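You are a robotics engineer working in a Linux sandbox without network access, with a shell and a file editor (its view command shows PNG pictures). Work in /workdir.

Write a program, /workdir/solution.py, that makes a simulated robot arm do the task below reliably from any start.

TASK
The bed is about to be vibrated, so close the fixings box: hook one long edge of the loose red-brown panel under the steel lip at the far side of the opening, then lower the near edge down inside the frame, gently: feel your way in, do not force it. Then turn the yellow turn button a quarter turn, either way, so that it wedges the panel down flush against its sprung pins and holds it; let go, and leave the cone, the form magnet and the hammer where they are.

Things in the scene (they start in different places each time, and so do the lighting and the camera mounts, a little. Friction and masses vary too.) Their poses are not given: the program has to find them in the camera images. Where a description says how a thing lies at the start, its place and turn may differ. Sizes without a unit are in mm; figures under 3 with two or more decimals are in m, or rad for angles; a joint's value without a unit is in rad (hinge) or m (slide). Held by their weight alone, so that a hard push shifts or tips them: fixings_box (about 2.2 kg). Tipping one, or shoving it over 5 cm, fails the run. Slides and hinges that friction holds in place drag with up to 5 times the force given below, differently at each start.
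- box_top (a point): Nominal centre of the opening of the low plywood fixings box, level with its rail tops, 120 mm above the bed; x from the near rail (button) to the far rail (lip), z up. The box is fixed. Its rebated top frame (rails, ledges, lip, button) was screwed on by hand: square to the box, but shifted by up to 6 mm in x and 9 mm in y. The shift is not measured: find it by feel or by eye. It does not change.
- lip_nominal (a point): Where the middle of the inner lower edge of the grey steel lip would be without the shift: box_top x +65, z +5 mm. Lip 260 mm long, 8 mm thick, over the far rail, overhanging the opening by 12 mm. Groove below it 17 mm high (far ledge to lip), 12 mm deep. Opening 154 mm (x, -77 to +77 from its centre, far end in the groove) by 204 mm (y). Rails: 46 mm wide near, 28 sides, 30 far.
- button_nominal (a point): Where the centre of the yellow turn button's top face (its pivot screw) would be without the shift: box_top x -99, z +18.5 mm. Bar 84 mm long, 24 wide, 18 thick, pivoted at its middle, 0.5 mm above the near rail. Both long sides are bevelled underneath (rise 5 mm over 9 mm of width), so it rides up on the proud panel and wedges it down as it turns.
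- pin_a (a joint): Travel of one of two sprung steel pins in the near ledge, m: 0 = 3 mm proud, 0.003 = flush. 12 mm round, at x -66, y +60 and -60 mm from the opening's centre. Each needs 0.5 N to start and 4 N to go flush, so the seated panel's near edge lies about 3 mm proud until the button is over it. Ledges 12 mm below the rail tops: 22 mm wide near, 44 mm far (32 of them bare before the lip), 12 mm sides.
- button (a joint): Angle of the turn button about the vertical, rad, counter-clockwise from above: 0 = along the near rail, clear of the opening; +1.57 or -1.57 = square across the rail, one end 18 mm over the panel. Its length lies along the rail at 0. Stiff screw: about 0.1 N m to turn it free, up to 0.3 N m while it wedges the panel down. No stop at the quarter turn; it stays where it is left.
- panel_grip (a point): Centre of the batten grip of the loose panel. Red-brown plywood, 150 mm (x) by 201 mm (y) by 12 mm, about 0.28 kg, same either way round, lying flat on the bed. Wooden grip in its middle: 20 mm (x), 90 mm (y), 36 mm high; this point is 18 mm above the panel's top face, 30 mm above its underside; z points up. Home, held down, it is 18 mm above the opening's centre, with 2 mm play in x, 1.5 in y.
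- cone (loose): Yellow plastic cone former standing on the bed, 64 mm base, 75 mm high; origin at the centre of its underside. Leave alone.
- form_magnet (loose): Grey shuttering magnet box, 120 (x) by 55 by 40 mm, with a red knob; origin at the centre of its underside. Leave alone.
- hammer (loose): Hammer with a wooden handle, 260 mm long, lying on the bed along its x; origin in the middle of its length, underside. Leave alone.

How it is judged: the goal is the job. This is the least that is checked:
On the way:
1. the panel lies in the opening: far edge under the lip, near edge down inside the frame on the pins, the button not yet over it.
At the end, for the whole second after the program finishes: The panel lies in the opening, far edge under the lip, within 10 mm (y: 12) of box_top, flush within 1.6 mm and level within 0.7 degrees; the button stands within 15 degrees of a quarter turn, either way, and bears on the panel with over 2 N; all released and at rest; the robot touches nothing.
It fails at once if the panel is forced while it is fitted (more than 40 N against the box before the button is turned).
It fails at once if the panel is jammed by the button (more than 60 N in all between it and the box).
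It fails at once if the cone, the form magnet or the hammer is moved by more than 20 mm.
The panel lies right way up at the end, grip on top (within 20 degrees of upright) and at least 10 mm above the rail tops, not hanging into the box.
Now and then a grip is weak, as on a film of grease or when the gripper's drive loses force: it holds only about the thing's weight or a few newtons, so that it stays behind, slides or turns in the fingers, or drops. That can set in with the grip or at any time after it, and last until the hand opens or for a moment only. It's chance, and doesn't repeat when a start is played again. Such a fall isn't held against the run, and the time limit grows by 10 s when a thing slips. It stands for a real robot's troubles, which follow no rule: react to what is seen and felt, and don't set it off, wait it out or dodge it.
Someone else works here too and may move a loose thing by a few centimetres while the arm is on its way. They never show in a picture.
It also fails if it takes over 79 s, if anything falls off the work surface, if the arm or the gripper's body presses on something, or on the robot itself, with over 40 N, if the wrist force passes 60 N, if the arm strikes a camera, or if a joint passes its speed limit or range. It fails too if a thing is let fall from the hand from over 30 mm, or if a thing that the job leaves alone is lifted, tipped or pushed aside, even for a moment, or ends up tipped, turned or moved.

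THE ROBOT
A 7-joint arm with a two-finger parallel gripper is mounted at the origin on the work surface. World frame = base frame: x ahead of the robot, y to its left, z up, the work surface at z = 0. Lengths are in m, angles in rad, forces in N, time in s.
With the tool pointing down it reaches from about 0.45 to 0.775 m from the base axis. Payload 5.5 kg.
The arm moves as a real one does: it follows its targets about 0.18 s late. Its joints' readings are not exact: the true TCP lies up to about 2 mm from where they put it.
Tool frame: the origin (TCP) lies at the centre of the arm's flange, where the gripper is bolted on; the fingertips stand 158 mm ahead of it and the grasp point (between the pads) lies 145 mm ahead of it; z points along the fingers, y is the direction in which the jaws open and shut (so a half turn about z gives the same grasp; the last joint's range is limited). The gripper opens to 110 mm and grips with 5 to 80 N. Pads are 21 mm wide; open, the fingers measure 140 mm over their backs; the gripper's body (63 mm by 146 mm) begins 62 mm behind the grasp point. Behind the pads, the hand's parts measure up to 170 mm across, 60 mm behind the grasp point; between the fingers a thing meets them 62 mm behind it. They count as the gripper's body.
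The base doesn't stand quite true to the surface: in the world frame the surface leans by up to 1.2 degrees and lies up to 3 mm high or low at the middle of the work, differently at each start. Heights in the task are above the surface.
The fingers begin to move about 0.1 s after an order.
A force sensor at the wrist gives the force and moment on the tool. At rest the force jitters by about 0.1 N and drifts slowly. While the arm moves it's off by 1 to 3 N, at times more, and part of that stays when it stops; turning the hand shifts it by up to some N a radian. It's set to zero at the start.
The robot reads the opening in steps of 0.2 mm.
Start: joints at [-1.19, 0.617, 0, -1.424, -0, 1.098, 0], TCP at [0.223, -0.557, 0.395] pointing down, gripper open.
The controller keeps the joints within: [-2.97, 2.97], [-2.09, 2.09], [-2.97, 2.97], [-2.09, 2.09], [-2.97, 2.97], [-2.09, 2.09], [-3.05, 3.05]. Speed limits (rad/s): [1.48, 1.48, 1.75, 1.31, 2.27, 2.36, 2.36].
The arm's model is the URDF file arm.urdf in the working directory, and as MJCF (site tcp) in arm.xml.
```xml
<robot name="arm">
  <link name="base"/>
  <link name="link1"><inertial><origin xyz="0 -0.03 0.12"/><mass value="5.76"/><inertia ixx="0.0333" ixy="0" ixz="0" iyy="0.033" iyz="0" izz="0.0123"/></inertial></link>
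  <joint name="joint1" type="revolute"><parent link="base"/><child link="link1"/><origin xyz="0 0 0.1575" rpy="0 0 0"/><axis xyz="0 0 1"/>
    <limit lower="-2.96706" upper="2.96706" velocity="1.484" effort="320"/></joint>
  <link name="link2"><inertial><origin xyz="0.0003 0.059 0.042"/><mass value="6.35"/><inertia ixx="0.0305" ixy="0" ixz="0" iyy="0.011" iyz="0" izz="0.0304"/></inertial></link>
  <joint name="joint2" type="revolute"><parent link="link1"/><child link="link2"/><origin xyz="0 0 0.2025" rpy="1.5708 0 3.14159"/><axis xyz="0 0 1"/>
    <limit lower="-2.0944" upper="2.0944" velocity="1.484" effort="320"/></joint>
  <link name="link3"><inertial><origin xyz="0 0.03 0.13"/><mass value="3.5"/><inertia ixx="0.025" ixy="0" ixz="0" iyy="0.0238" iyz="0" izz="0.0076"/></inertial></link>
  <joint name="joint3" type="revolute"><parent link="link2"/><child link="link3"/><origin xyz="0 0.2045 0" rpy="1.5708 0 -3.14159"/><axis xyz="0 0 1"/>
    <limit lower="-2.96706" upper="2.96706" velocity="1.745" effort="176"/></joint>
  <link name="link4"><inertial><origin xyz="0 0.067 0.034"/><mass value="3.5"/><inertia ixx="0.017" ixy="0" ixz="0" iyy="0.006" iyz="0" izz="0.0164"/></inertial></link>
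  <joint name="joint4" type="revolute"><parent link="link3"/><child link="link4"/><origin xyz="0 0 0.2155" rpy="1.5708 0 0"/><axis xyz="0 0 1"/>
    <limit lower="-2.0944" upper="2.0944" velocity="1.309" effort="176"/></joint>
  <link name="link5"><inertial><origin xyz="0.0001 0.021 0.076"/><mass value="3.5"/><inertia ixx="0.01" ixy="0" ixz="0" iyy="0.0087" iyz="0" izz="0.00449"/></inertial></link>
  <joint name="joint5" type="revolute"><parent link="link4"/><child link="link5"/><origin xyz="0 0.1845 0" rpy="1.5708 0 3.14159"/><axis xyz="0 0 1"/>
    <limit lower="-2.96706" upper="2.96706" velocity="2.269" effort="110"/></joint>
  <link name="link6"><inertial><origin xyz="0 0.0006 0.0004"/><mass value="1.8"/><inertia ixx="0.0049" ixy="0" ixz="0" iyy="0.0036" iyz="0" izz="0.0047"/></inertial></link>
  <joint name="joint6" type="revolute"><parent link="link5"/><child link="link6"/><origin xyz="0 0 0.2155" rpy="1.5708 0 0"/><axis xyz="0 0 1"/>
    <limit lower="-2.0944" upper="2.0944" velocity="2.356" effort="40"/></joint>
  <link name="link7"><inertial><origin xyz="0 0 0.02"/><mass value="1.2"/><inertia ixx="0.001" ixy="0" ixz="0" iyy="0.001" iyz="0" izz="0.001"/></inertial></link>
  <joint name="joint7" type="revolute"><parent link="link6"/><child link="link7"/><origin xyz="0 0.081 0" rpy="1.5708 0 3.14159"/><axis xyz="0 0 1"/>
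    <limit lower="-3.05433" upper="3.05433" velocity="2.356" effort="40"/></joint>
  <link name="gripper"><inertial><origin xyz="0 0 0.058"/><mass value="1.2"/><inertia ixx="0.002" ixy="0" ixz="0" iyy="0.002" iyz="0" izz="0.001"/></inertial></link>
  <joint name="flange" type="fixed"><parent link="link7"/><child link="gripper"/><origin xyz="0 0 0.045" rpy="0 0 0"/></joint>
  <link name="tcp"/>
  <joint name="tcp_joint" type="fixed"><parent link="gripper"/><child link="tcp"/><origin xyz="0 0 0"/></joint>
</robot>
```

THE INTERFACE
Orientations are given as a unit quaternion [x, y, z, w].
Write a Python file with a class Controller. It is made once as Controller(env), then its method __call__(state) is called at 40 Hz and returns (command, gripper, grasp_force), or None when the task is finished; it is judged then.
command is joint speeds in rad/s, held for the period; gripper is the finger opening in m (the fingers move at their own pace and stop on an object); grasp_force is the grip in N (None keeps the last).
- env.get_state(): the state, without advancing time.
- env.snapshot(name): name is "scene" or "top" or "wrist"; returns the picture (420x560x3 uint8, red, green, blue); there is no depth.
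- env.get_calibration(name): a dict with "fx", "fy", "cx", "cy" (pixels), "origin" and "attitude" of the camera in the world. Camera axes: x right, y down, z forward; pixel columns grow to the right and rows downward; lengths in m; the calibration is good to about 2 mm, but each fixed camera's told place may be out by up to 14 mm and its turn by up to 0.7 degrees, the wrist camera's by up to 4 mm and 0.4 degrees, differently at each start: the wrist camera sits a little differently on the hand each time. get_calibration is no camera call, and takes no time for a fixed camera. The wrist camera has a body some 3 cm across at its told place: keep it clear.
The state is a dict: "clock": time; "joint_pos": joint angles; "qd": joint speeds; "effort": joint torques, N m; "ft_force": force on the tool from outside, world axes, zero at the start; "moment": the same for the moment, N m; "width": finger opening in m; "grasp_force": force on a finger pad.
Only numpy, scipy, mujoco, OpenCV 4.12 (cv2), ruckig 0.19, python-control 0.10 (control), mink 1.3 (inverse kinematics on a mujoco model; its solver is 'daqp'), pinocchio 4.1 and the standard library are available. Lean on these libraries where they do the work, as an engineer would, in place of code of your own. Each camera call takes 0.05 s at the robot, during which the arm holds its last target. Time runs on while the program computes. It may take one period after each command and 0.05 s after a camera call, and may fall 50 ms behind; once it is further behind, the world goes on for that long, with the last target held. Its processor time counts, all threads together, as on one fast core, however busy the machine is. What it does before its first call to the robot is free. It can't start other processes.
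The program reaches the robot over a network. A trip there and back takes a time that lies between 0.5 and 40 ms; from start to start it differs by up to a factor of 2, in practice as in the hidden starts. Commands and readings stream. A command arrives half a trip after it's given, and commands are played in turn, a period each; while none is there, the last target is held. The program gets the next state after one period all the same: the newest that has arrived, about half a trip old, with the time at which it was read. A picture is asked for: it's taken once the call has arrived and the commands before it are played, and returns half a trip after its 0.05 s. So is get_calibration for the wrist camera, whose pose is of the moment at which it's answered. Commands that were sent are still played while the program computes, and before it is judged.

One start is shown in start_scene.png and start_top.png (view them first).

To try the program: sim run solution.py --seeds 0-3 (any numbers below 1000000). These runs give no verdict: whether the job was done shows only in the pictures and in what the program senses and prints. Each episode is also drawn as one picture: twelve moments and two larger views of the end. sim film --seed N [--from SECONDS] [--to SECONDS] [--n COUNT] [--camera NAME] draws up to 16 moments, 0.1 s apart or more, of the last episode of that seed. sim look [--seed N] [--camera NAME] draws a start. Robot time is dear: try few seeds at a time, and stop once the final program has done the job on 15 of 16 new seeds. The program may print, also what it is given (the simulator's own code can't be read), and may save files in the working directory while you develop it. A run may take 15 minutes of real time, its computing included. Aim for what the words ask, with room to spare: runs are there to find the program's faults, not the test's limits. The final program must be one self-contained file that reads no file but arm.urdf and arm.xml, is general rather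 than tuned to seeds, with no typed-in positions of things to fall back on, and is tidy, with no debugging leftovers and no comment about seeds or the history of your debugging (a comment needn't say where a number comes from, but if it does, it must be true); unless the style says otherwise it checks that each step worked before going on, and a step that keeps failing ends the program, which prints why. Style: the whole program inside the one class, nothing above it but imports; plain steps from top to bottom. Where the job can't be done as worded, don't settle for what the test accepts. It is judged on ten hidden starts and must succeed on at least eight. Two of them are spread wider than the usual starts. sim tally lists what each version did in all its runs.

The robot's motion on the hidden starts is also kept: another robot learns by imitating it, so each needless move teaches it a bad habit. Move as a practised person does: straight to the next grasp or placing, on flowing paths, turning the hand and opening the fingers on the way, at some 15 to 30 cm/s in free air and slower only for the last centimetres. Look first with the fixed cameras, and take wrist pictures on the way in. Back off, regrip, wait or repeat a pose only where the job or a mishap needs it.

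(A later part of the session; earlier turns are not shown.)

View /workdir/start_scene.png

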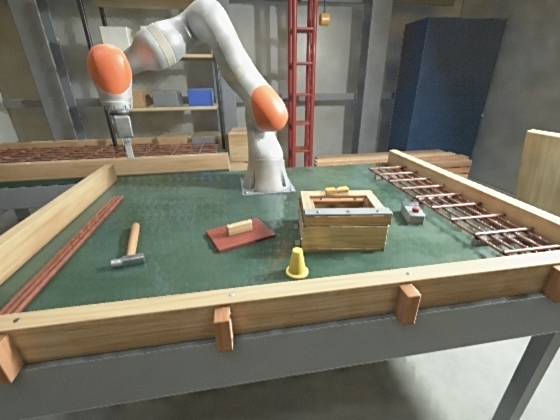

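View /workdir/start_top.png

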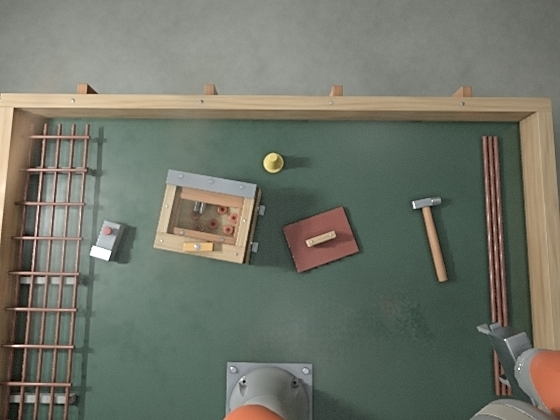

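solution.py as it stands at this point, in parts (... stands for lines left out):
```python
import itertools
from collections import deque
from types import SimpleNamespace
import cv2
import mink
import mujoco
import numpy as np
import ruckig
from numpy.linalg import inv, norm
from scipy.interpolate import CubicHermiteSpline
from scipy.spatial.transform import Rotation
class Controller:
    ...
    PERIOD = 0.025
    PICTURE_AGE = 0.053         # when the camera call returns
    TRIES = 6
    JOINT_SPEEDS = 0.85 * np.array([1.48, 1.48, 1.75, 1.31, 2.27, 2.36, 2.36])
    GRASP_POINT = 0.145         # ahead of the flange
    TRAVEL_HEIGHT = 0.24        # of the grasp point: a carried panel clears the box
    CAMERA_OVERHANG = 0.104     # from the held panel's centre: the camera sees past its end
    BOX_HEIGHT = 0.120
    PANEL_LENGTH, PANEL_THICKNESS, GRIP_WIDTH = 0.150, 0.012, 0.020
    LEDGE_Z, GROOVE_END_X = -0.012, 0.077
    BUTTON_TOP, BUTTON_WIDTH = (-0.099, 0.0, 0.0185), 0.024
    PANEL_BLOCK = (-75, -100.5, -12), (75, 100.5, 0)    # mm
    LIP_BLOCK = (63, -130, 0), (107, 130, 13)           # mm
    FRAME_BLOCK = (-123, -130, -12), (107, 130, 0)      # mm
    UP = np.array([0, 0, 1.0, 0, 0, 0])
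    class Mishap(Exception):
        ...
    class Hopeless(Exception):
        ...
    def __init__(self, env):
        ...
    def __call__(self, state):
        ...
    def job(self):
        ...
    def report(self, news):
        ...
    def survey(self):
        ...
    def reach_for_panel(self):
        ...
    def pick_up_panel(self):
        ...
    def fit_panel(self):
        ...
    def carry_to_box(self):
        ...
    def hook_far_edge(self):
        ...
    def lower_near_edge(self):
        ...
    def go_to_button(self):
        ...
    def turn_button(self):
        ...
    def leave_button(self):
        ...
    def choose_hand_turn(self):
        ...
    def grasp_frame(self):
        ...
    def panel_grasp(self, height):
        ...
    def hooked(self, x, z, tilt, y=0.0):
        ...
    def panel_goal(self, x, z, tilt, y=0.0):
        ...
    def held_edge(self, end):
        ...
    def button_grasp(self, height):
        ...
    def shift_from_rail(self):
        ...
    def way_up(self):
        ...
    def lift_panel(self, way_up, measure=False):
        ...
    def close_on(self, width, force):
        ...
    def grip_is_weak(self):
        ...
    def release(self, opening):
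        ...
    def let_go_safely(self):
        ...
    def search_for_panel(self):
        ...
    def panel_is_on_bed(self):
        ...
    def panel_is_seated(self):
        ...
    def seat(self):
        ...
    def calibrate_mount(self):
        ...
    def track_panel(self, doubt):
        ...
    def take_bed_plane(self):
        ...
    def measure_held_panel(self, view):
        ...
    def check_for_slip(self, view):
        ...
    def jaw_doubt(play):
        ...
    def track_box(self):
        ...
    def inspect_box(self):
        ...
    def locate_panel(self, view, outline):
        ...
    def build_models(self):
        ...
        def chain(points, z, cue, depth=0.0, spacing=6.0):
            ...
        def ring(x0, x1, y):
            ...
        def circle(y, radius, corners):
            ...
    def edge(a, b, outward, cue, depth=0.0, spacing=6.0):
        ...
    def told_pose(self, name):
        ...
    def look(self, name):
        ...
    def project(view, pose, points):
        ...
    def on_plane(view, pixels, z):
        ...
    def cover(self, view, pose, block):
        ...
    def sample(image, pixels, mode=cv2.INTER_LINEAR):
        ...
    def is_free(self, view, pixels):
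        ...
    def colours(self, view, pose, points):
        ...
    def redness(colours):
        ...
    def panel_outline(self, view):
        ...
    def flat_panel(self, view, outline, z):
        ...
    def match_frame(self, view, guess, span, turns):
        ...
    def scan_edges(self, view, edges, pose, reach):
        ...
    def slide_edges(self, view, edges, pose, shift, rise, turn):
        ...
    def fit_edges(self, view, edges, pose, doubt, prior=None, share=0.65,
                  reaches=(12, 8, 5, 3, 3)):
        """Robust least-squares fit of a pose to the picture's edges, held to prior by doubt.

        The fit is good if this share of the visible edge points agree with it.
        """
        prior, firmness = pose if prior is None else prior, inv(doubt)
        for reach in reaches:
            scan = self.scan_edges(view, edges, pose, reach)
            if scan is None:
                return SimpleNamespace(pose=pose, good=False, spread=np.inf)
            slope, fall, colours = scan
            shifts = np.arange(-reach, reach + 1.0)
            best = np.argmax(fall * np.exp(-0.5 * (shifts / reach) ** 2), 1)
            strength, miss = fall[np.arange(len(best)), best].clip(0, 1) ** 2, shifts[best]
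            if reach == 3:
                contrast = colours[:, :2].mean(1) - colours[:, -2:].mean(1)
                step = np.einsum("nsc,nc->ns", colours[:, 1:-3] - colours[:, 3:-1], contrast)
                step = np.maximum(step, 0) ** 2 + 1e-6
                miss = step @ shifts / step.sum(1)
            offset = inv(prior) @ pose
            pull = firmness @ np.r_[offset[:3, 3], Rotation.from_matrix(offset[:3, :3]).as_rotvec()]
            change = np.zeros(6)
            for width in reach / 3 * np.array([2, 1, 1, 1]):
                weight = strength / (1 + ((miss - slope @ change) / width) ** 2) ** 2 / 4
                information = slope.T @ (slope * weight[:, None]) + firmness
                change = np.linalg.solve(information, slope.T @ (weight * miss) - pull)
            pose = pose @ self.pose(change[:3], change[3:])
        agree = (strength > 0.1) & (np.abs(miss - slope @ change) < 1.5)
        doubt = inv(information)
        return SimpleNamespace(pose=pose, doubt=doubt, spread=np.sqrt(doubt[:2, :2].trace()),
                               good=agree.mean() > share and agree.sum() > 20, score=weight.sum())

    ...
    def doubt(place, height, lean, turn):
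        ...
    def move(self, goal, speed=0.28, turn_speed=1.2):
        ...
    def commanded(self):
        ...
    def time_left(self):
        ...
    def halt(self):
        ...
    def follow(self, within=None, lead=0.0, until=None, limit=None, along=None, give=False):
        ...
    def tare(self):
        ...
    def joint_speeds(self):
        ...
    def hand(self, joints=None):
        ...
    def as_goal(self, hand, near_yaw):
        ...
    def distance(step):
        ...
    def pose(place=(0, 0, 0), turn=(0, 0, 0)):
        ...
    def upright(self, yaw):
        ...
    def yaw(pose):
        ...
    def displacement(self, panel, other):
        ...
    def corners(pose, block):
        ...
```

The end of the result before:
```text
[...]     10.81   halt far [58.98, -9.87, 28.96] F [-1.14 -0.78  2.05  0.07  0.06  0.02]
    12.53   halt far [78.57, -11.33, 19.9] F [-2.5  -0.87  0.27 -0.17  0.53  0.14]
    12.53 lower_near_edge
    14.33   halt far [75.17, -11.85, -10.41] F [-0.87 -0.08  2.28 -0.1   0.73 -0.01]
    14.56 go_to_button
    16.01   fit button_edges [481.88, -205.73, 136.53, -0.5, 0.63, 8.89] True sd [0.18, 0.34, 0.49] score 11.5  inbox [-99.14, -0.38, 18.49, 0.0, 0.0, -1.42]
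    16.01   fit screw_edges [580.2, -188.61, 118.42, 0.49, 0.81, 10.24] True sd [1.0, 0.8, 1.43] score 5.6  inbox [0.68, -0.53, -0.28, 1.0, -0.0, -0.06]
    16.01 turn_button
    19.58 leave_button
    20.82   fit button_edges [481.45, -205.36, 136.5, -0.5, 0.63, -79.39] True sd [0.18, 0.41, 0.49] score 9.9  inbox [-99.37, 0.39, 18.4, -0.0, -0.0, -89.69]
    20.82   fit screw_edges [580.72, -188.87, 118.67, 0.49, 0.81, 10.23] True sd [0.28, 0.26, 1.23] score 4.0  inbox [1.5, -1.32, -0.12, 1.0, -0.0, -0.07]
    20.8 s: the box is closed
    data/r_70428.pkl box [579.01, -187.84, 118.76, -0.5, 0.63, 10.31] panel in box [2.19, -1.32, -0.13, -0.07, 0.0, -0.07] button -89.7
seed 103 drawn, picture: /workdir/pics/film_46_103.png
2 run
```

```bash
cd /workdir && ls -t data | head -3; cat > dev/t_102.py <<'EOF'
import sys,pickle,glob,cv2,numpy as np,os
sys.path.insert(0,'.')
from solution import Controller as C
c=C.__new__(C); c.build_models()
f=sorted(glob.glob('data/r_*.pkl'),key=os.path.getmtime)[-2]; print(f)
v=pickle.load(open(f,'rb'))['views'][1]
o=c.panel_outline(v); print(o is not None)
mid=c.on_plane(v,np.array([[280.,210]]),.12)[0]; print(mid)
b,m=c.match_frame(v,c.pose(mid),.55,(-20,0,20)); print(b[:3,3],np.degrees(c.yaw(b)),m)
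b,m=c.match_frame(v,b,.04,np.arange(-30,31,2)); print(b[:3,3],np.degrees(c.yaw(b)),m)
print(c.on_plane(v,np.array([[157.,222]]),.12))
im=v.image.copy()
for q in c.project(v,b,c.frame_edges[::2,:3]): im[int(q[1]),int(q[0])]=(0,255,255)
cv2.imwrite('m3.png',cv2.resize(im[...,::-1],None,fx=2,fy=2))
EOF
python dev/t_102.py; python dev/plot.py data/r_70428.pkl
```

View /workdir/m.png

```text
r_70428.pkl
r_19568.pkl
r_4072.pkl
data/r_19568.pkl
True
[ 0.59099034 -0.05395439  0.12      ]
[1.2495454  0.29058477 0.12      ] -20.0 0.3733514
[1.23965395 0.28257483 0.12      ] -5.999999999999996 0.39416716
[[0.5627309  0.31620081 0.12      ]]
```

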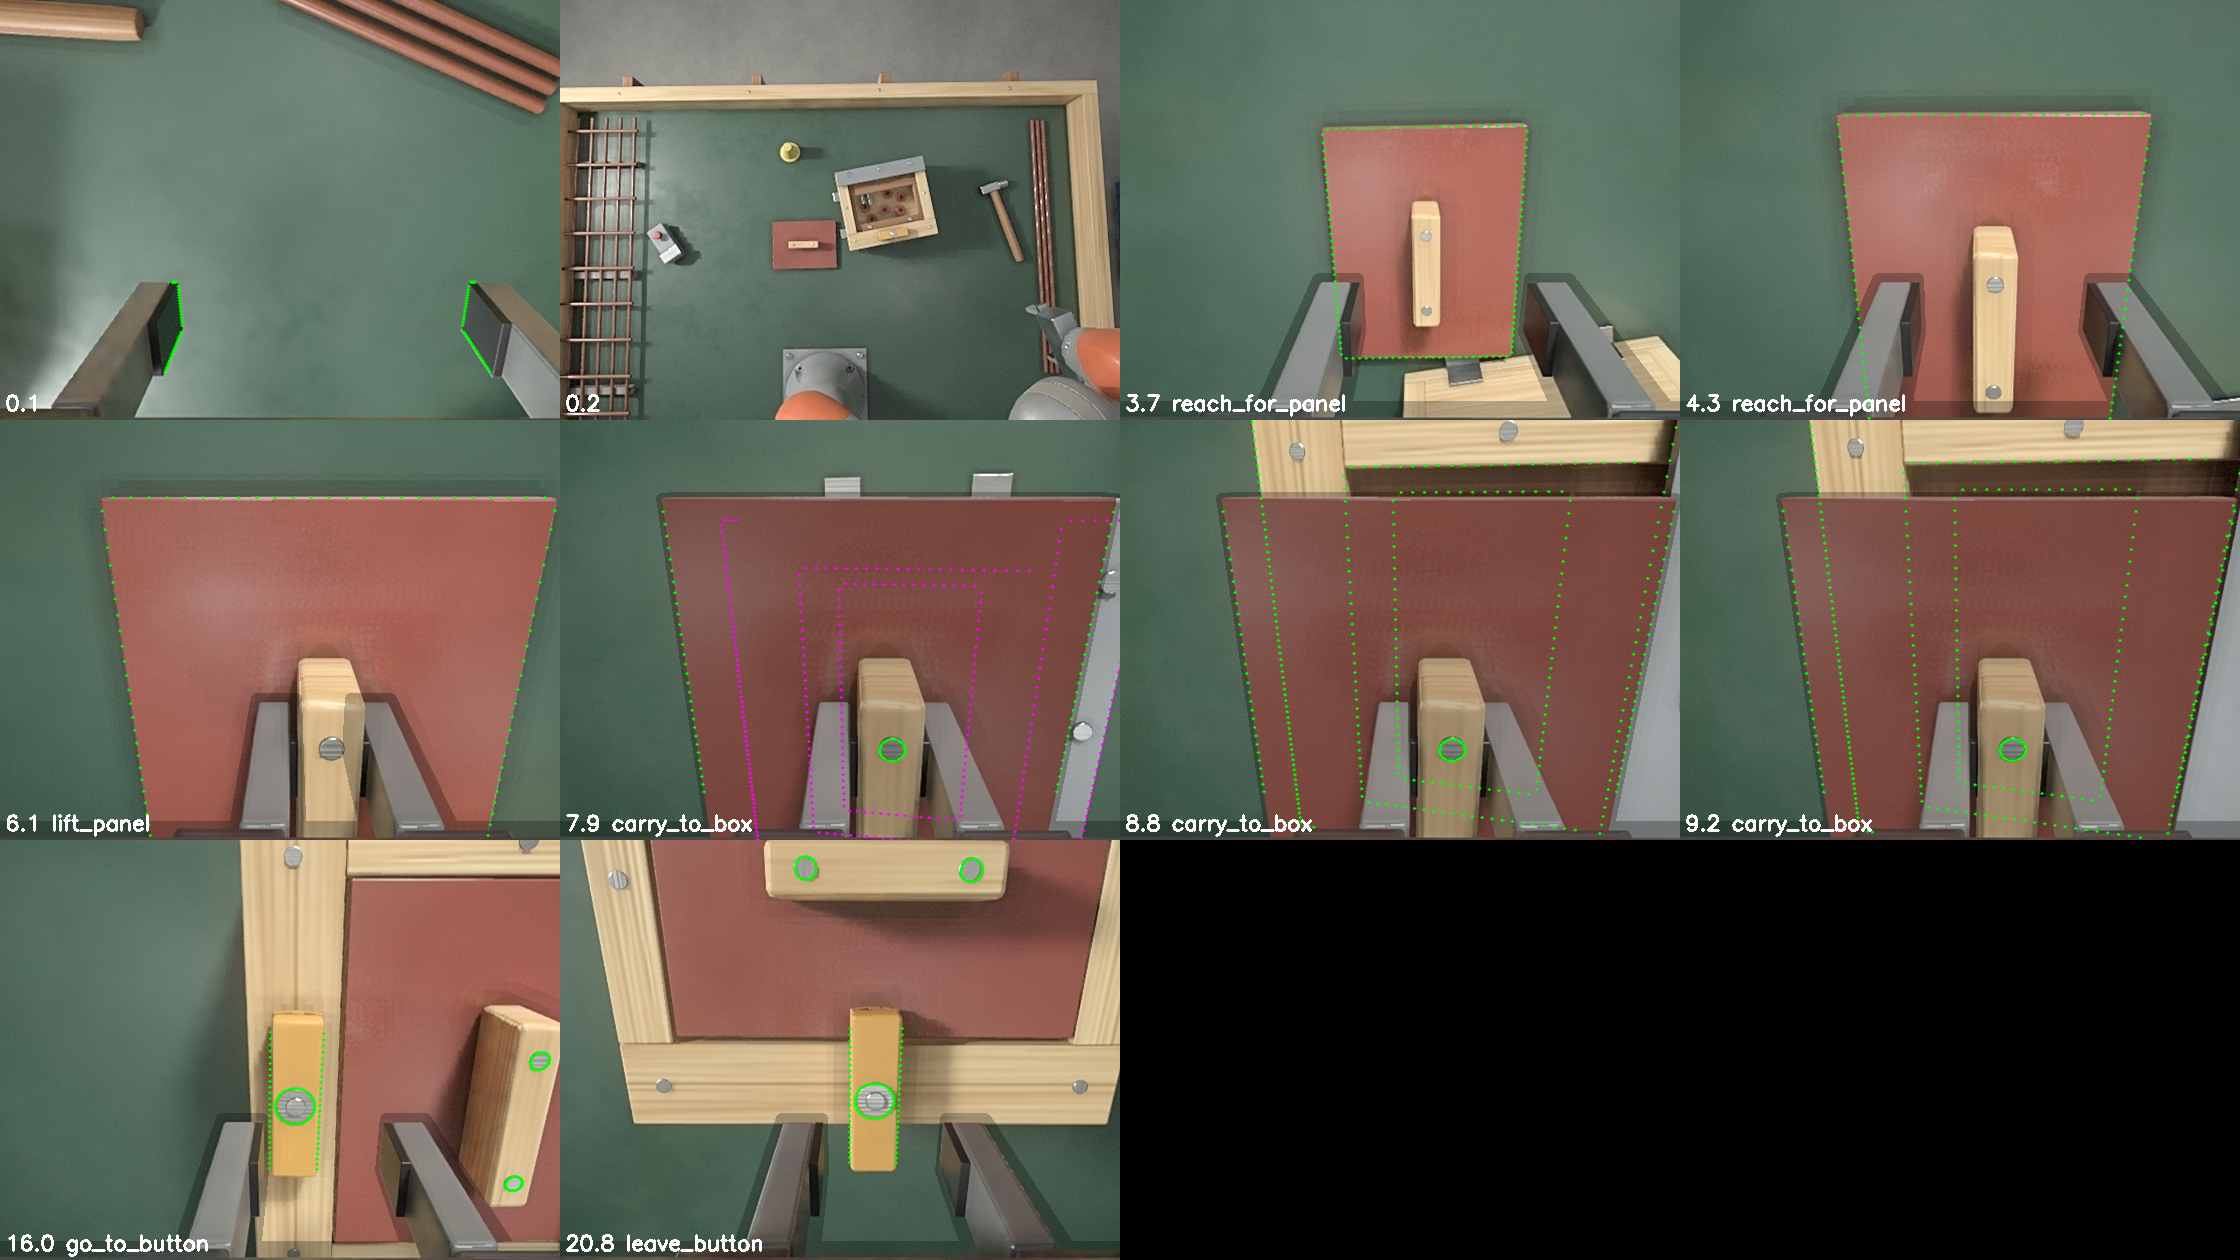

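```bash
cd /workdir && grep -ho "upsets: .*" /tmp/bash_jobs.*/*/stdout | sed 's/[0-9.]\+/N/g' | sort | uniq -c; cat dev/replay.py; cat dev/replay2.py; ls data | wc -l; sim film --help | head -20
```

```bash
cd /workdir && for s in $(seq 500 539); do sim look --seed $s --camera top; done | tail -2
```

```text
import sys,pickle,glob,cv2,numpy as np,time
sys.path.insert(0,'.')
from solution import Controller as C
from numpy.linalg import inv
cv2.setNumThreads(1)
def show(T): return np.round(np.r_[T[:3,3]*1e3,np.degrees([np.arcsin(T[0,2]),np.arcsin(T[1,2]),np.arctan2(T[1,0],T[0,0])])],2).tolist()
class R(C):
    def fit_edges(s,*a,**k): s.f=super().fit_edges(*a,**k); s.fs.append(s.f); return s.f
    def look(s,n): return s.v
c=R.__new__(R); c.build_models(); F=np.diag([1,-1,-1,1])
for n in sorted(glob.glob('data/r_*')):
    D=pickle.load(open(n,'rb')); V=[v for v in D['views'] if v.by in('lift_panel','carry_to_box')]
    if not V: continue
    print(n); first=True
    for v in V:
        v.free=v.free0.copy(); v.free[390:]=0; c.v=v; c.fs=[]; t=time.process_time()
        try:
            if v.by=='lift_panel': c.held=inv(c.pose((0,-.104-v.ctx['mount'][0,3],.018))@c.upright(np.pi/2)); c.measure_held_panel(v); print('   held',show(F@c.held),show(F@inv(v.hand)@c.fs[0].pose)[:3])
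            else:
                if first: c.box=v.ctx['box']; c.box_doubt=c.doubt(20,5,.3,1.5); first=False
                h=c.held; ok=c.track_box(); print('   slip %.1f'%(1e3*c.displacement(c.fs[0].pose,v.hand@h)),'sc %.0f'%c.fs[0].score,'| box',ok,c.f.good,show(c.box),np.round(np.sqrt(c.f.doubt.diagonal()[:3])*1e3,1) if hasattr(c.f,'doubt') else '','%.0f ms'%(1e3*(time.process_time()-t)))
        except C.Mishap as m: print('   MISHAP',m)
import sys,pickle,glob,cv2,numpy as np,time
sys.path.insert(0,'.')
from solution import Controller as C
from numpy.linalg import inv
cv2.setNumThreads(1)
def show(T): return np.round(np.r_[T[:3,3]*1e3,np.degrees([np.arcsin(T[0,2]),np.arcsin(T[1,2]),np.arctan2(T[1,0],T[0,0])])],1).tolist()
class R(C):
    def fit_edges(s,*a,**k): s.f=super().fit_edges(*a,**k); s.fs.append(s.f); return s.f
    def look(s,n): return s.v
c=R.__new__(R); c.build_models(); c.grip_yaw=0
for n in sorted(glob.glob('data/r_*')):
    D=pickle.load(open(n,'rb')); on=False
    for v in D['views']:
        v.free=v.free0.copy(); c.v=v; c.fs=[]; t=time.process_time()
        if v.by=='search_for_panel':
            c.box=v.ctx['box']; c.mount=v.ctx['mount']; o=c.panel_outline(v)
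            if o is None: print(n,'none'); continue
            on=c.locate_panel(v,o); print(n,on,show(inv(c.box)@c.panel),c.panel_is_seated(),'%.0f ms'%(1e3*(time.process_time()-t)))
            for f in sorted([f for f in c.fs if f.good],key=lambda f:-f.score):
                if c.displacement(f.pose,c.panel)>.005 and c.displacement(f.pose@c.pose(turn=(0,0,np.pi)),c.panel)>.005: print('      rival',show(inv(c.box)@f.pose),'%.1f vs %.1f'%(f.score,max(g.score for g in c.fs if g.good))); break
            k=0
        elif on and v.by=='reach_for_panel':
            try: c.track_panel(c.doubt(20,8,1.5,5) if k==0 else c.doubt(20,2,.25,5)); print('    track',show(inv(c.box)@c.panel))
            except C.Mishap as m: print('    MISHAP',m)
            k+=1
        else: on=False
38
usage: sim film [-h] [--seed SEED] [--from START] [--to STOP] [--n N]
                [--camera CAMERA]

options:
  -h, --help       show this help message and exit
  --seed SEED
  --from START
  --to STOP
  --n N
  --camera CAMERA
```

```text
picture: /workdir/pics/look_72.png
picture: /workdir/pics/look_73.png
```

```bash
cd /workdir && ls /tmp/bash_jobs.*/ | wc -l; grep -rho "upsets.*" /tmp/bash_jobs.* | head -30; sim tally | tail -30; python dev/replay.py | grep -v "^data" | awk '/slip/{print $2,$4} /MISHAP/{print}' | tr '\n' ';'
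```

```text
1
versions 1-13: 30 runs
version 14, dev/dbg.py: 1 runs, on seeds 24; peak wrist force 61 N, highest fall 1 mm, largest shift of a thing to be left alone 0 mm
version 15, dev/dbg.py: 1 runs, on seeds 25; peak wrist force 6 N, highest fall 141 mm, largest shift of a thing to be left alone 0 mm
version 16, dev/dbg.py: 1 runs, on seeds 26; peak wrist force 12 N, highest fall 0 mm, largest shift of a thing to be left alone 0 mm
version 17, dev/dbg.py: 1 runs, on seeds 24; peak wrist force 62 N, highest fall 0 mm, largest shift of a thing to be left alone 0 mm
version 18, dev/dbg.py: 1 runs, on seeds 24; peak wrist force 9 N, highest fall 0 mm, largest shift of a thing to be left alone 0 mm
version 19, dev/dbg.py: 1 runs, on seeds 27; peak wrist force 6 N, highest fall 1 mm, largest shift of a thing to be left alone 0 mm
version 20, dev/dbg.py: 1 runs, on seeds 28; peak wrist force 5 N, highest fall 49 mm, largest shift of a thing to be left alone 0 mm
version 21, dev/dbg.py: 1 runs, on seeds 29; peak wrist force 5 N, highest fall 1 mm, largest shift of a thing to be left alone 0 mm
version 22, dev/dbg.py: 1 runs, on seeds 30; peak wrist force 33 N, highest fall 1 mm, largest shift of a thing to be left alone 0 mm
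version 23, dev/dbg.py: 1 runs, on seeds 31; peak wrist force 10 N, highest fall 4 mm, largest shift of a thing to be left alone 0 mm
version 24, solution.py as it stands: 4 runs, on seeds 100-103; peak wrist force 9 N, highest fall 1 mm, largest shift of a thing to be left alone 0 mm
version 25, dev/dbg.py: 2 runs, on seeds 102-103; peak wrist force 6 N, highest fall 0 mm, largest shift of a thing to be left alone 0 mm
0.2 16;0.2 14;0.5 15;0.6 11;0.8 14;0.9 13;0.8 15;0.9 15;0.2 11;0.6 9;0.8 14;1.5 15;2.0 14;1.3 14;1.7 16;0.6 15;0.7 15;0.8 15;0.7 15;0.5 15;0.6 14;1.3 16;0.8 13;0.2 16;0.2 13;0.7 17;0.8 17;0.7 14;0.5 13;0.4 15;0.5 13;0.4 16;0.4 17;6.8 15;0.3 12;0.5 15;0.3 12;1.3 10;the has;   MISHAP the panel has slipped in the fingers;0.2 16;0.4 13;0.5 16;0.4 17;0.4 17;0.4 17;0.4 17;0.4 17;0.3 16;0.2 17;0.2 17;0.6 16;0.5 15;1.1 11;1.2 12;1.2 12;1.5 14;1.4 15;1.3 11;1.1 14;1.1 14;1.1 14;0.9 13;1.1 10;0.3 14;0.4 11;1.2 14;1.0 10;0.8 16;0.5 15;0.9 15;0.9 14;0.8 14;0.8 15;0.8 12;0.6 11;0.6 13;0.1 13;0.4 13;0.7 11;0.7 12;0.6 13;0.4 11;0.4 17;0.1 13;0.2 14;1.0 16;1.4 14;0.9 14;1.0 14;0.7 17;0.6 13;1.1 12;1.4 8;
```

```bash
cd /workdir && cat > dev/t_slip.py <<'EOF'
import sys,pickle,glob,cv2,numpy as np,time
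sys.path.insert(0,'.')
src=open('solution.py').read().replace("score=weight.sum())","score=weight.sum(),agree=agree)")
ns={}; exec(src,ns); C=ns['Controller']
from numpy.linalg import inv
cv2.setNumThreads(1)
def show(T): return np.round(np.r_[T[:3,3]*1e3,np.degrees([np.arcsin(T[0,2]),np.arcsin(T[1,2])])],1).tolist()
class R(C):
    def fit_edges(s,*a,**k): s.f=super().fit_edges(*a,**k); s.fs.append(s.f); return s.f
c=R.__new__(R); c.build_models()
for n in sorted(glob.glob('data/r_*')):
    D=pickle.load(open(n,'rb')); V=[v for v in D['views'] if v.by in('lift_panel','carry_to_box')]
    for v in V:
        v.free=v.free0.copy(); v.free[390:]=0; c.fs=[]
        try:
            if v.by=='lift_panel': c.held=inv(c.pose((0,-.104-v.ctx['mount'][0,3],.018))@c.upright(np.pi/2)); c.measure_held_panel(v); print(n,np.round(v.ctx['mount'][:3,3]*1e3,1),'share %.2f'%c.fs[0].agree.mean()); c.fs=[]
            h=c.held; c.check_for_slip(v); r='ok'
        except C.Mishap as m: r='MISHAP'
        f=c.f; print('    ',v.by[:4],r,'d',show(inv(v.hand@h)@f.pose),'disp %.1f'%(1e3*c.displacement(f.pose,v.hand@h)),'share %.2f n %d screw %d spread %.2f'%(f.agree.mean(),len(f.agree),f.agree[-30:].sum(),f.spread*1e3))
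EOF
python dev/t_slip.py
```

```text
data/r_1385.pkl [ -87.7   11.4 -124.7] share 1.00
     lift ok d [0.0, -0.0, 0.0, 0.0, -0.0] disp 0.1 share 0.98 n 85 screw 28 spread 0.34
     carr ok d [0.0, -0.1, 0.2, 0.0, 0.0] disp 0.2 share 1.00 n 85 screw 30 spread 0.32
     carr ok d [0.0, -0.1, 0.1, 0.0, -0.0] disp 0.2 share 1.00 n 85 screw 30 spread 0.33
data/r_15392.pkl [ -84.4   10.9 -122.8] share 1.00
     lift ok d [-0.0, -0.0, 0.0, -0.0, -0.0] disp 0.0 share 0.90 n 88 screw 21 spread 0.36
     carr ok d [-0.1, 0.2, 0.1, -0.0, -0.2] disp 0.5 share 0.87 n 87 screw 21 spread 0.34
     carr ok d [-0.0, 0.2, 0.1, -0.0, -0.2] disp 0.6 share 0.69 n 88 screw 20 spread 0.38
data/r_18160.pkl [ -84.9   11.9 -121.9] share 0.97
     lift ok d [0.0, -0.0, 0.0, 0.0, 0.0] disp 0.0 share 0.90 n 82 screw 22 spread 0.45
     carr ok d [0.1, 0.4, -0.3, -0.0, 0.2] disp 0.8 share 0.89 n 83 screw 21 spread 0.40
     carr ok d [0.1, 0.5, -0.4, -0.0, 0.2] disp 0.9 share 0.91 n 82 screw 23 spread 0.41
data/r_22896.pkl [ -86.8   11.4 -121.5] share 0.91
     lift ok d [0.0, 0.7, 0.0, -0.0, -0.1] disp 0.7 share 1.00 n 85 screw 30 spread 0.34
data/r_22896.pkl [ -86.8   11.4 -121.5] share 0.93
     lift ok d [0.0, 0.8, 0.1, -0.0, -0.0] disp 0.8 share 0.95 n 85 screw 30 spread 0.32
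     carr ok d [0.0, 0.7, 0.3, -0.0, -0.1] disp 0.8 share 0.99 n 85 screw 29 spread 0.33
     carr ok d [0.1, 0.6, 0.4, -0.0, -0.1] disp 0.9 share 1.00 n 85 screw 30 spread 0.34
data/r_27704.pkl [ -84.6   12.4 -123.3] share 1.00
     lift ok d [0.0, -0.1, 0.0, 0.0, -0.0] disp 0.2 share 0.97 n 79 screw 28 spread 0.39
     carr ok d [0.0, -0.2, -0.0, 0.0, -0.0] disp 0.2 share 0.94 n 79 screw 26 spread 0.37
     carr ok d [0.1, -0.4, -0.1, 0.0, 0.2] disp 0.6 share 0.77 n 79 screw 29 spread 0.45
data/r_29451.pkl [ -81.7    7.8 -125.7] share 0.97
     lift ok d [0.0, 0.7, -0.2, -0.0, 0.2] disp 0.9 share 0.93 n 90 screw 24 spread 0.37
data/r_29451.pkl [ -81.7    7.8 -125.7] share 1.00
     lift ok d [0.0, 0.8, 0.0, -0.0, 0.0] disp 0.8 share 0.91 n 90 screw 22 spread 0.37
     carr ok d [-0.0, 0.8, 0.1, 0.0, -0.1] disp 0.8 share 0.97 n 90 screw 27 spread 0.37
     carr ok d [-0.1, 0.8, 0.5, 0.0, -0.4] disp 1.5 share 0.94 n 90 screw 25 spread 0.36
     carr ok d [-0.2, 0.7, 0.8, 0.0, -0.6] disp 2.0 share 0.94 n 90 screw 25 spread 0.36
     carr ok d [0.1, 0.1, -0.6, -0.0, 0.4] disp 1.3 share 0.94 n 90 screw 25 spread 0.36
     carr ok d [0.1, 0.1, -0.8, -0.0, 0.5] disp 1.7 share 0.94 n 90 screw 25 spread 0.35
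data/r_29736.pkl [ -85.4   11.1 -121.1] share 0.97
     lift ok d [0.0, -0.1, -0.0, 0.0, 0.0] disp 0.2 share 0.95 n 85 screw 26 spread 0.42
     carr ok d [0.0, 0.1, -0.2, 0.0, 0.2] disp 0.6 share 0.92 n 85 screw 23 spread 0.37
     carr ok d [0.0, 0.1, -0.3, 0.0, 0.2] disp 0.7 share 0.92 n 85 screw 23 spread 0.37
     carr ok d [0.0, 0.1, -0.3, 0.0, 0.3] disp 0.8 share 0.94 n 85 screw 25 spread 0.37
     carr ok d [0.0, 0.1, -0.3, 0.0, 0.2] disp 0.7 share 0.92 n 85 screw 23 spread 0.37
data/r_30593.pkl [ -87.9   12.  -125.4] share 1.00
     lift ok d [0.0, -0.2, 0.0, 0.0, -0.0] disp 0.2 share 0.98 n 81 screw 28 spread 0.34
     carr ok d [0.0, 0.0, -0.2, 0.0, 0.2] disp 0.5 share 0.91 n 81 screw 23 spread 0.36
     carr ok d [-0.0, -0.1, -0.2, 0.0, 0.2] disp 0.6 share 0.93 n 80 screw 24 spread 0.36
data/r_36275.pkl [ -85.8    8.6 -124.6] share 0.93
     lift ok d [-0.0, 0.3, -0.1, -0.0, 0.1] disp 0.4 share 0.94 n 90 screw 30 spread 0.33
     carr ok d [0.1, 0.3, 0.6, -0.0, -0.4] disp 1.3 share 0.98 n 90 screw 28 spread 0.33
     carr ok d [0.1, 0.2, 0.4, -0.0, -0.2] disp 0.8 share 0.93 n 90 screw 24 spread 0.35
data/r_36275.pkl [ -85.8    8.6 -124.6] share 0.88
     lift ok d [-0.0, 0.2, 0.0, -0.0, 0.0] disp 0.2 share 0.98 n 90 screw 30 spread 0.36
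     carr ok d [-0.0, 0.2, -0.0, 0.0, 0.0] disp 0.2 share 1.00 n 90 screw 30 spread 0.33
     carr ok d [0.0, 0.2, 0.1, -0.0, -0.0] disp 0.2 share 1.00 n 90 screw 30 spread 0.36
data/r_36583.pkl [ -84.1   10.9 -127.4] share 0.99
     lift ok d [-0.0, 0.4, -0.1, -0.0, 0.1] disp 0.5 share 0.93 n 89 screw 24 spread 0.38
     carr ok d [-0.0, 0.7, -0.3, -0.0, 0.0] disp 0.7 share 0.93 n 90 screw 24 spread 0.37
     carr ok d [-0.0, 0.7, -0.2, -0.0, -0.1] disp 0.8 share 0.94 n 89 screw 25 spread 0.38
data/r_36660.pkl [ -87.8    9.9 -123.4] share 1.00
     lift ok d [-0.0, 0.2, 0.1, 0.0, -0.0] disp 0.3 share 0.92 n 86 screw 23 spread 0.36
data/r_36660.pkl [ -87.8    9.9 -123.4] share 1.00
     lift ok d [-0.0, -0.5, 0.1, -0.0, -0.0] disp 0.5 share 0.89 n 87 screw 20 spread 0.39
     carr ok d [0.0, 0.5, -0.2, -0.0, -0.1] disp 0.7 share 0.88 n 88 screw 23 spread 0.36
     carr ok d [-0.0, 0.4, -0.1, -0.0, -0.0] disp 0.5 share 0.92 n 88 screw 23 spread 0.38
data/r_39323.pkl [ -83.     9.1 -125.9] share 1.00
     lift ok d [0.0, -0.6, -0.1, 0.0, 0.2] disp 0.8 share 1.00 n 90 screw 30 spread 0.36
data/r_39323.pkl [ -83.     9.1 -125.9] share 0.98
     lift ok d [-0.0, -0.3, 0.0, -0.0, 0.0] disp 0.3 share 0.99 n 90 screw 30 spread 0.34
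     carr ok d [-0.0, -0.3, 0.1, -0.0, -0.1] disp 0.4 share 1.00 n 90 screw 30 spread 0.35
     carr ok d [0.0, -0.5, 0.2, -0.0, 0.0] disp 0.5 share 0.98 n 90 screw 28 spread 0.37
data/r_4072.pkl [ -82.7   13.6 -124. ] share 0.96
     lift ok d [0.0, 0.2, 0.0, 0.0, -0.0] disp 0.2 share 0.99 n 85 screw 29 spread 0.35
     carr ok d [-0.0, 0.3, 0.0, -0.0, -0.0] disp 0.4 share 0.95 n 85 screw 26 spread 0.33
     carr ok d [0.1, 0.2, 0.2, -0.0, -0.1] disp 0.4 share 0.98 n 85 screw 28 spread 0.33
     carr ok d [-0.1, -1.0, -1.7, 0.0, 2.8] disp 6.8 share 1.00 n 82 screw 30 spread 0.37
     carr ok d [0.0, -0.1, 0.1, 0.0, 0.1] disp 0.3 share 1.00 n 82 screw 30 spread 0.38
     carr ok d [-0.0, -0.1, -0.2, 0.0, 0.2] disp 0.5 share 0.99 n 82 screw 29 spread 0.37
     carr ok d [0.0, -0.2, 0.1, 0.0, 0.1] disp 0.3 share 1.00 n 82 screw 30 spread 0.39
data/r_4072.pkl [ -82.7   13.6 -124. ] share 0.74
     lift ok d [0.0, 1.2, 0.2, 0.0, -0.2] disp 1.3 share 0.73 n 84 screw 21 spread 0.44
     carr ok d [0.1, 1.0, 0.4, -0.0, -0.1] disp 1.3 share 0.79 n 84 screw 25 spread 0.46
data/r_4072.pkl [ -82.7   13.6 -124. ] share 0.99
     lift ok d [0.0, 0.1, 0.0, 0.0, 0.0] disp 0.1 share 0.98 n 86 screw 28 spread 0.36
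     carr MISHAP d [0.0, 1.7, -0.1, 0.0, 0.6] disp 2.1 share 0.22 n 88 screw 15 spread 1.25
data/r_4072.pkl [ -82.7   13.6 -124. ] share 0.96
     lift ok d [0.0, 0.0, 0.0, 0.0, 0.0] disp 0.1 share 0.99 n 86 screw 29 spread 0.35
     carr ok d [-0.0, 0.1, -0.0, -0.0, 0.0] disp 0.2 share 0.97 n 86 screw 27 spread 0.33
     carr ok d [0.0, 0.1, 0.2, -0.0, -0.1] disp 0.4 share 0.98 n 86 screw 28 spread 0.36
data/r_43191.pkl [ -83.4   10.9 -123.6] share 0.86
     lift ok d [0.0, -0.1, -0.0, 0.0, 0.1] disp 0.2 share 0.95 n 88 screw 30 spread 0.36
     carr ok d [0.1, -0.3, -0.1, -0.0, 0.2] disp 0.5 share 0.91 n 88 screw 22 spread 0.39
     carr ok d [0.0, -0.2, -0.1, -0.0, 0.1] disp 0.4 share 0.91 n 88 screw 22 spread 0.38
     carr ok d [0.0, -0.3, 0.0, 0.0, 0.1] disp 0.4 share 0.92 n 88 screw 23 spread 0.38
     carr ok d [0.0, -0.2, -0.1, 0.0, 0.2] disp 0.4 share 0.91 n 88 screw 22 spread 0.38
     carr ok d [0.0, -0.3, 0.0, 0.0, 0.1] disp 0.4 share 0.92 n 88 screw 23 spread 0.37
     carr ok d [0.0, -0.2, -0.1, 0.0, 0.1] disp 0.4 share 0.92 n 88 screw 23 spread 0.38
data/r_47999.pkl [ -86.4    8.3 -124. ] share 1.00
     lift ok d [-0.0, -0.3, 0.0, 0.0, -0.0] disp 0.3 share 0.93 n 90 screw 24 spread 0.32
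data/r_47999.pkl [ -86.4    8.3 -124. ] share 0.94
     lift ok d [0.0, -0.0, -0.0, 0.0, 0.0] disp 0.1 share 0.93 n 90 screw 26 spread 0.33
     carr ok d [0.1, 0.0, 0.0, 0.0, -0.2] disp 0.3 share 0.97 n 90 screw 30 spread 0.33
     carr ok d [0.1, -0.1, -0.1, 0.0, 0.0] disp 0.2 share 1.00 n 90 screw 30 spread 0.33
     carr ok d [0.1, -0.0, -0.1, 0.0, -0.0] disp 0.2 share 0.97 n 90 screw 30 spread 0.33
data/r_50027.pkl [ -87.2    8.3 -126.2] share 1.00
     lift ok d [-0.0, -0.3, 0.1, -0.0, -0.1] disp 0.3 share 0.97 n 86 screw 27 spread 0.41
     carr ok d [0.0, 0.2, -0.3, -0.0, 0.1] disp 0.6 share 0.94 n 86 screw 25 spread 0.36
     carr ok d [0.0, 0.2, -0.3, -0.0, 0.1] disp 0.5 share 0.97 n 86 screw 27 spread 0.37
data/r_70015.pkl [ -86.2    8.1 -123.7] share 1.00
     lift ok d [0.0, 0.8, 0.0, 0.0, -0.0] disp 0.8 share 0.89 n 90 screw 20 spread 0.36
     carr ok d [0.1, 1.0, -0.4, -0.0, -0.1] disp 1.1 share 0.92 n 90 screw 24 spread 0.41
     carr ok d [0.1, 0.9, -0.6, -0.0, 0.1] disp 1.2 share 0.92 n 90 screw 24 spread 0.41
     carr ok d [0.1, 0.7, -0.6, -0.0, 0.2] disp 1.2 share 0.93 n 90 screw 24 spread 0.42
data/r_70428.pkl [ -86.3   12.5 -124.5] share 1.00
     lift ok d [0.0, 0.9, -0.1, 0.0, 0.0] disp 0.9 share 0.93 n 84 screw 24 spread 0.36
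     carr ok d [0.0, 1.3, -0.3, 0.0, -0.1] disp 1.5 share 0.89 n 84 screw 22 spread 0.38
     carr ok d [0.0, 1.3, -0.3, 0.0, -0.1] disp 1.4 share 0.89 n 84 screw 21 spread 0.37
     carr ok d [-0.1, 1.0, 0.1, 0.0, -0.3] disp 1.3 share 0.89 n 84 screw 21 spread 0.43
data/r_7304.pkl [ -82.2   11.7 -126.3] share 1.00
     lift ok d [0.0, 0.9, 0.0, 0.0, -0.0] disp 0.9 share 0.94 n 86 screw 25 spread 0.36
     carr ok d [0.1, 1.0, -0.3, -0.0, 0.1] disp 1.1 share 0.91 n 88 screw 22 spread 0.40
     carr ok d [0.1, 1.0, -0.3, -0.0, 0.1] disp 1.1 share 0.91 n 88 screw 22 spread 0.40
     carr ok d [0.1, 0.9, -0.3, -0.0, 0.1] disp 1.1 share 0.92 n 89 screw 23 spread 0.40
data/r_75964.pkl [ -84.     7.2 -122. ] share 1.00
     lift ok d [0.0, 0.4, 0.0, -0.0, 0.1] disp 0.5 share 0.90 n 90 screw 21 spread 0.48
     carr ok d [0.0, 0.7, -0.4, -0.0, -0.0] disp 0.9 share 0.90 n 90 screw 21 spread 0.40
     carr ok d [-0.3, 0.3, 0.6, 0.0, -0.2] disp 1.1 share 0.89 n 90 screw 25 spread 0.47
data/r_77931.pkl [ -84.5   10.9 -122.9] share 0.97
     lift ok d [0.0, 0.2, 0.0, 0.0, -0.1] disp 0.3 share 0.98 n 85 screw 28 spread 0.38
     carr ok d [0.0, 0.3, -0.0, 0.0, -0.0] disp 0.3 share 1.00 n 85 screw 30 spread 0.36
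     carr ok d [0.1, 0.2, 0.1, 0.0, -0.1] disp 0.4 share 0.99 n 85 screw 30 spread 0.39
data/r_77931.pkl [ -84.5   10.9 -122.9] share 0.90
     lift ok d [-0.0, 0.7, 0.2, 0.0, -0.2] disp 0.9 share 0.76 n 84 screw 17 spread 0.45
     carr ok d [0.0, 0.7, -0.4, 0.0, 0.3] disp 1.2 share 0.88 n 85 screw 20 spread 0.41
     carr ok d [0.1, 0.7, -0.3, 0.0, 0.2] disp 1.0 share 0.87 n 85 screw 20 spread 0.45
data/r_81970.pkl [ -82.2   10.  -122.3] share 1.00
     lift ok d [0.0, -0.2, 0.0, -0.0, 0.0] disp 0.2 share 0.96 n 90 screw 26 spread 0.37
     carr ok d [-0.0, 0.2, -0.4, -0.0, 0.2] disp 0.8 share 0.92 n 90 screw 23 spread 0.36
     carr ok d [-0.0, 0.2, -0.2, -0.0, 0.1] disp 0.5 share 0.93 n 90 screw 24 spread 0.38
data/r_82918.pkl [ -84.6   13.2 -125.8] share 1.00
     lift ok d [0.0, -0.2, -0.0, 0.0, 0.0] disp 0.2 share 0.95 n 83 screw 26 spread 0.38
     carr ok d [0.1, 0.5, -0.3, -0.0, 0.2] disp 0.9 share 0.92 n 84 screw 23 spread 0.37
     carr ok d [0.1, 0.5, -0.4, -0.0, 0.2] disp 0.9 share 0.93 n 84 screw 24 spread 0.37
data/r_8631.pkl [ -85.6    9.4 -123.5] share 1.00
     lift ok d [0.0, 0.4, -0.0, -0.0, 0.0] disp 0.4 share 0.92 n 86 screw 23 spread 0.44
     carr ok d [-0.0, 0.7, -0.3, 0.0, 0.1] disp 0.8 share 0.91 n 86 screw 23 spread 0.36
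     carr ok d [-0.0, 0.7, -0.2, -0.0, 0.1] disp 0.8 share 0.91 n 86 screw 22 spread 0.35
data/r_86895.pkl [ -86.4   11.7 -123.7] share 1.00
     lift ok d [0.0, 0.4, 0.0, 0.0, -0.0] disp 0.5 share 0.95 n 85 screw 26 spread 0.38
     carr ok d [0.0, 0.6, -0.1, 0.0, -0.2] disp 0.8 share 0.91 n 86 screw 30 spread 0.36
     carr ok d [0.0, 0.5, -0.0, 0.0, -0.1] disp 0.6 share 0.88 n 86 screw 29 spread 0.39
     carr ok d [0.0, 0.5, 0.0, 0.0, -0.1] disp 0.6 share 0.98 n 86 screw 29 spread 0.38
data/r_89128.pkl [ -86.6   11.2 -122.4] share 0.99
     lift ok d [-0.0, 0.1, 0.1, 0.0, -0.0] disp 0.2 share 0.89 n 85 screw 21 spread 0.41
     carr ok d [-0.0, -0.0, -0.0, 0.0, 0.0] disp 0.1 share 0.89 n 85 screw 21 spread 0.46
     carr ok d [-0.1, -0.1, 0.2, 0.0, -0.1] disp 0.4 share 0.87 n 85 screw 19 spread 0.44
data/r_92331.pkl [ -86.7   10.1 -122.2] share 0.97
     lift ok d [0.0, -0.6, -0.0, 0.0, 0.0] disp 0.6 share 0.98 n 85 screw 28 spread 0.37
     carr ok d [0.0, -0.1, -0.4, 0.0, 0.2] disp 0.7 share 0.89 n 85 screw 29 spread 0.39
     carr ok d [0.0, -0.1, -0.3, 0.0, 0.2] disp 0.7 share 0.79 n 85 screw 24 spread 0.38
data/r_92567.pkl [ -83.3   10.4 -122. ] share 1.00
     lift ok d [-0.0, 0.0, -0.0, -0.0, 0.0] disp 0.1 share 0.92 n 90 screw 23 spread 0.37
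     carr ok d [-0.0, 0.5, -0.2, 0.0, -0.1] disp 0.6 share 0.90 n 90 screw 28 spread 0.34
     carr ok d [0.0, 0.4, -0.0, -0.0, -0.0] disp 0.4 share 0.81 n 90 screw 29 spread 0.40
     carr ok d [0.0, 0.4, -0.1, -0.0, 0.0] disp 0.4 share 0.98 n 90 screw 29 spread 0.33
data/r_92625.pkl [ -84.7   12.8 -122.7] share 0.99
     lift ok d [0.0, -0.8, -0.2, 0.0, 0.2] disp 1.1 share 0.93 n 83 screw 26 spread 0.44
data/r_92625.pkl [ -84.7   12.8 -122.7] share 0.97
     lift ok d [0.0, -0.1, 0.0, 0.0, -0.0] disp 0.1 share 0.98 n 83 screw 29 spread 0.40
     carr ok d [-0.0, -0.0, 0.0, 0.0, 0.0] disp 0.1 share 0.94 n 83 screw 28 spread 0.38
     carr ok d [0.0, -0.1, 0.0, 0.0, 0.1] disp 0.2 share 0.98 n 84 screw 28 spread 0.37
data/r_93043.pkl [ -84.6    9.8 -123.3] share 1.00
     lift ok d [0.0, 0.7, -0.0, 0.0, 0.1] disp 0.8 share 0.94 n 89 screw 25 spread 0.36
     carr ok d [0.1, 0.9, -0.1, -0.0, 0.1] disp 1.0 share 0.93 n 89 screw 24 spread 0.36
     carr ok d [-0.1, 0.5, 0.8, 0.0, -0.2] disp 1.4 share 0.93 n 88 screw 24 spread 0.37
     carr ok d [0.1, 0.9, 0.1, -0.0, -0.1] disp 0.9 share 0.96 n 89 screw 26 spread 0.37
     carr ok d [0.1, 1.0, -0.1, -0.0, -0.0] disp 1.0 share 0.93 n 90 screw 24 spread 0.38
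data/r_9471.pkl [ -87.1   10.9 -125.9] share 1.00
     lift ok d [0.0, 0.8, -0.0, 0.0, -0.1] disp 0.9 share 0.91 n 86 screw 22 spread 0.37
     carr ok d [0.0, 0.3, -0.5, -0.0, 0.0] disp 0.7 share 1.00 n 86 screw 30 spread 0.34
     carr ok d [-0.0, 0.2, 0.1, 0.0, -0.2] disp 0.6 share 0.99 n 85 screw 29 spread 0.38
data/r_95124.pkl [ -86.5   11.2 -125.9] share 0.99
     lift ok d [0.0, 0.4, 0.0, 0.0, -0.0] disp 0.4 share 0.98 n 84 screw 28 spread 0.43
     carr ok d [0.1, 0.1, -0.5, -0.0, 0.3] disp 1.1 share 0.85 n 84 screw 17 spread 0.45
     carr ok d [0.1, -0.0, -0.5, -0.0, 0.5] disp 1.4 share 0.82 n 84 screw 18 spread 0.48
```

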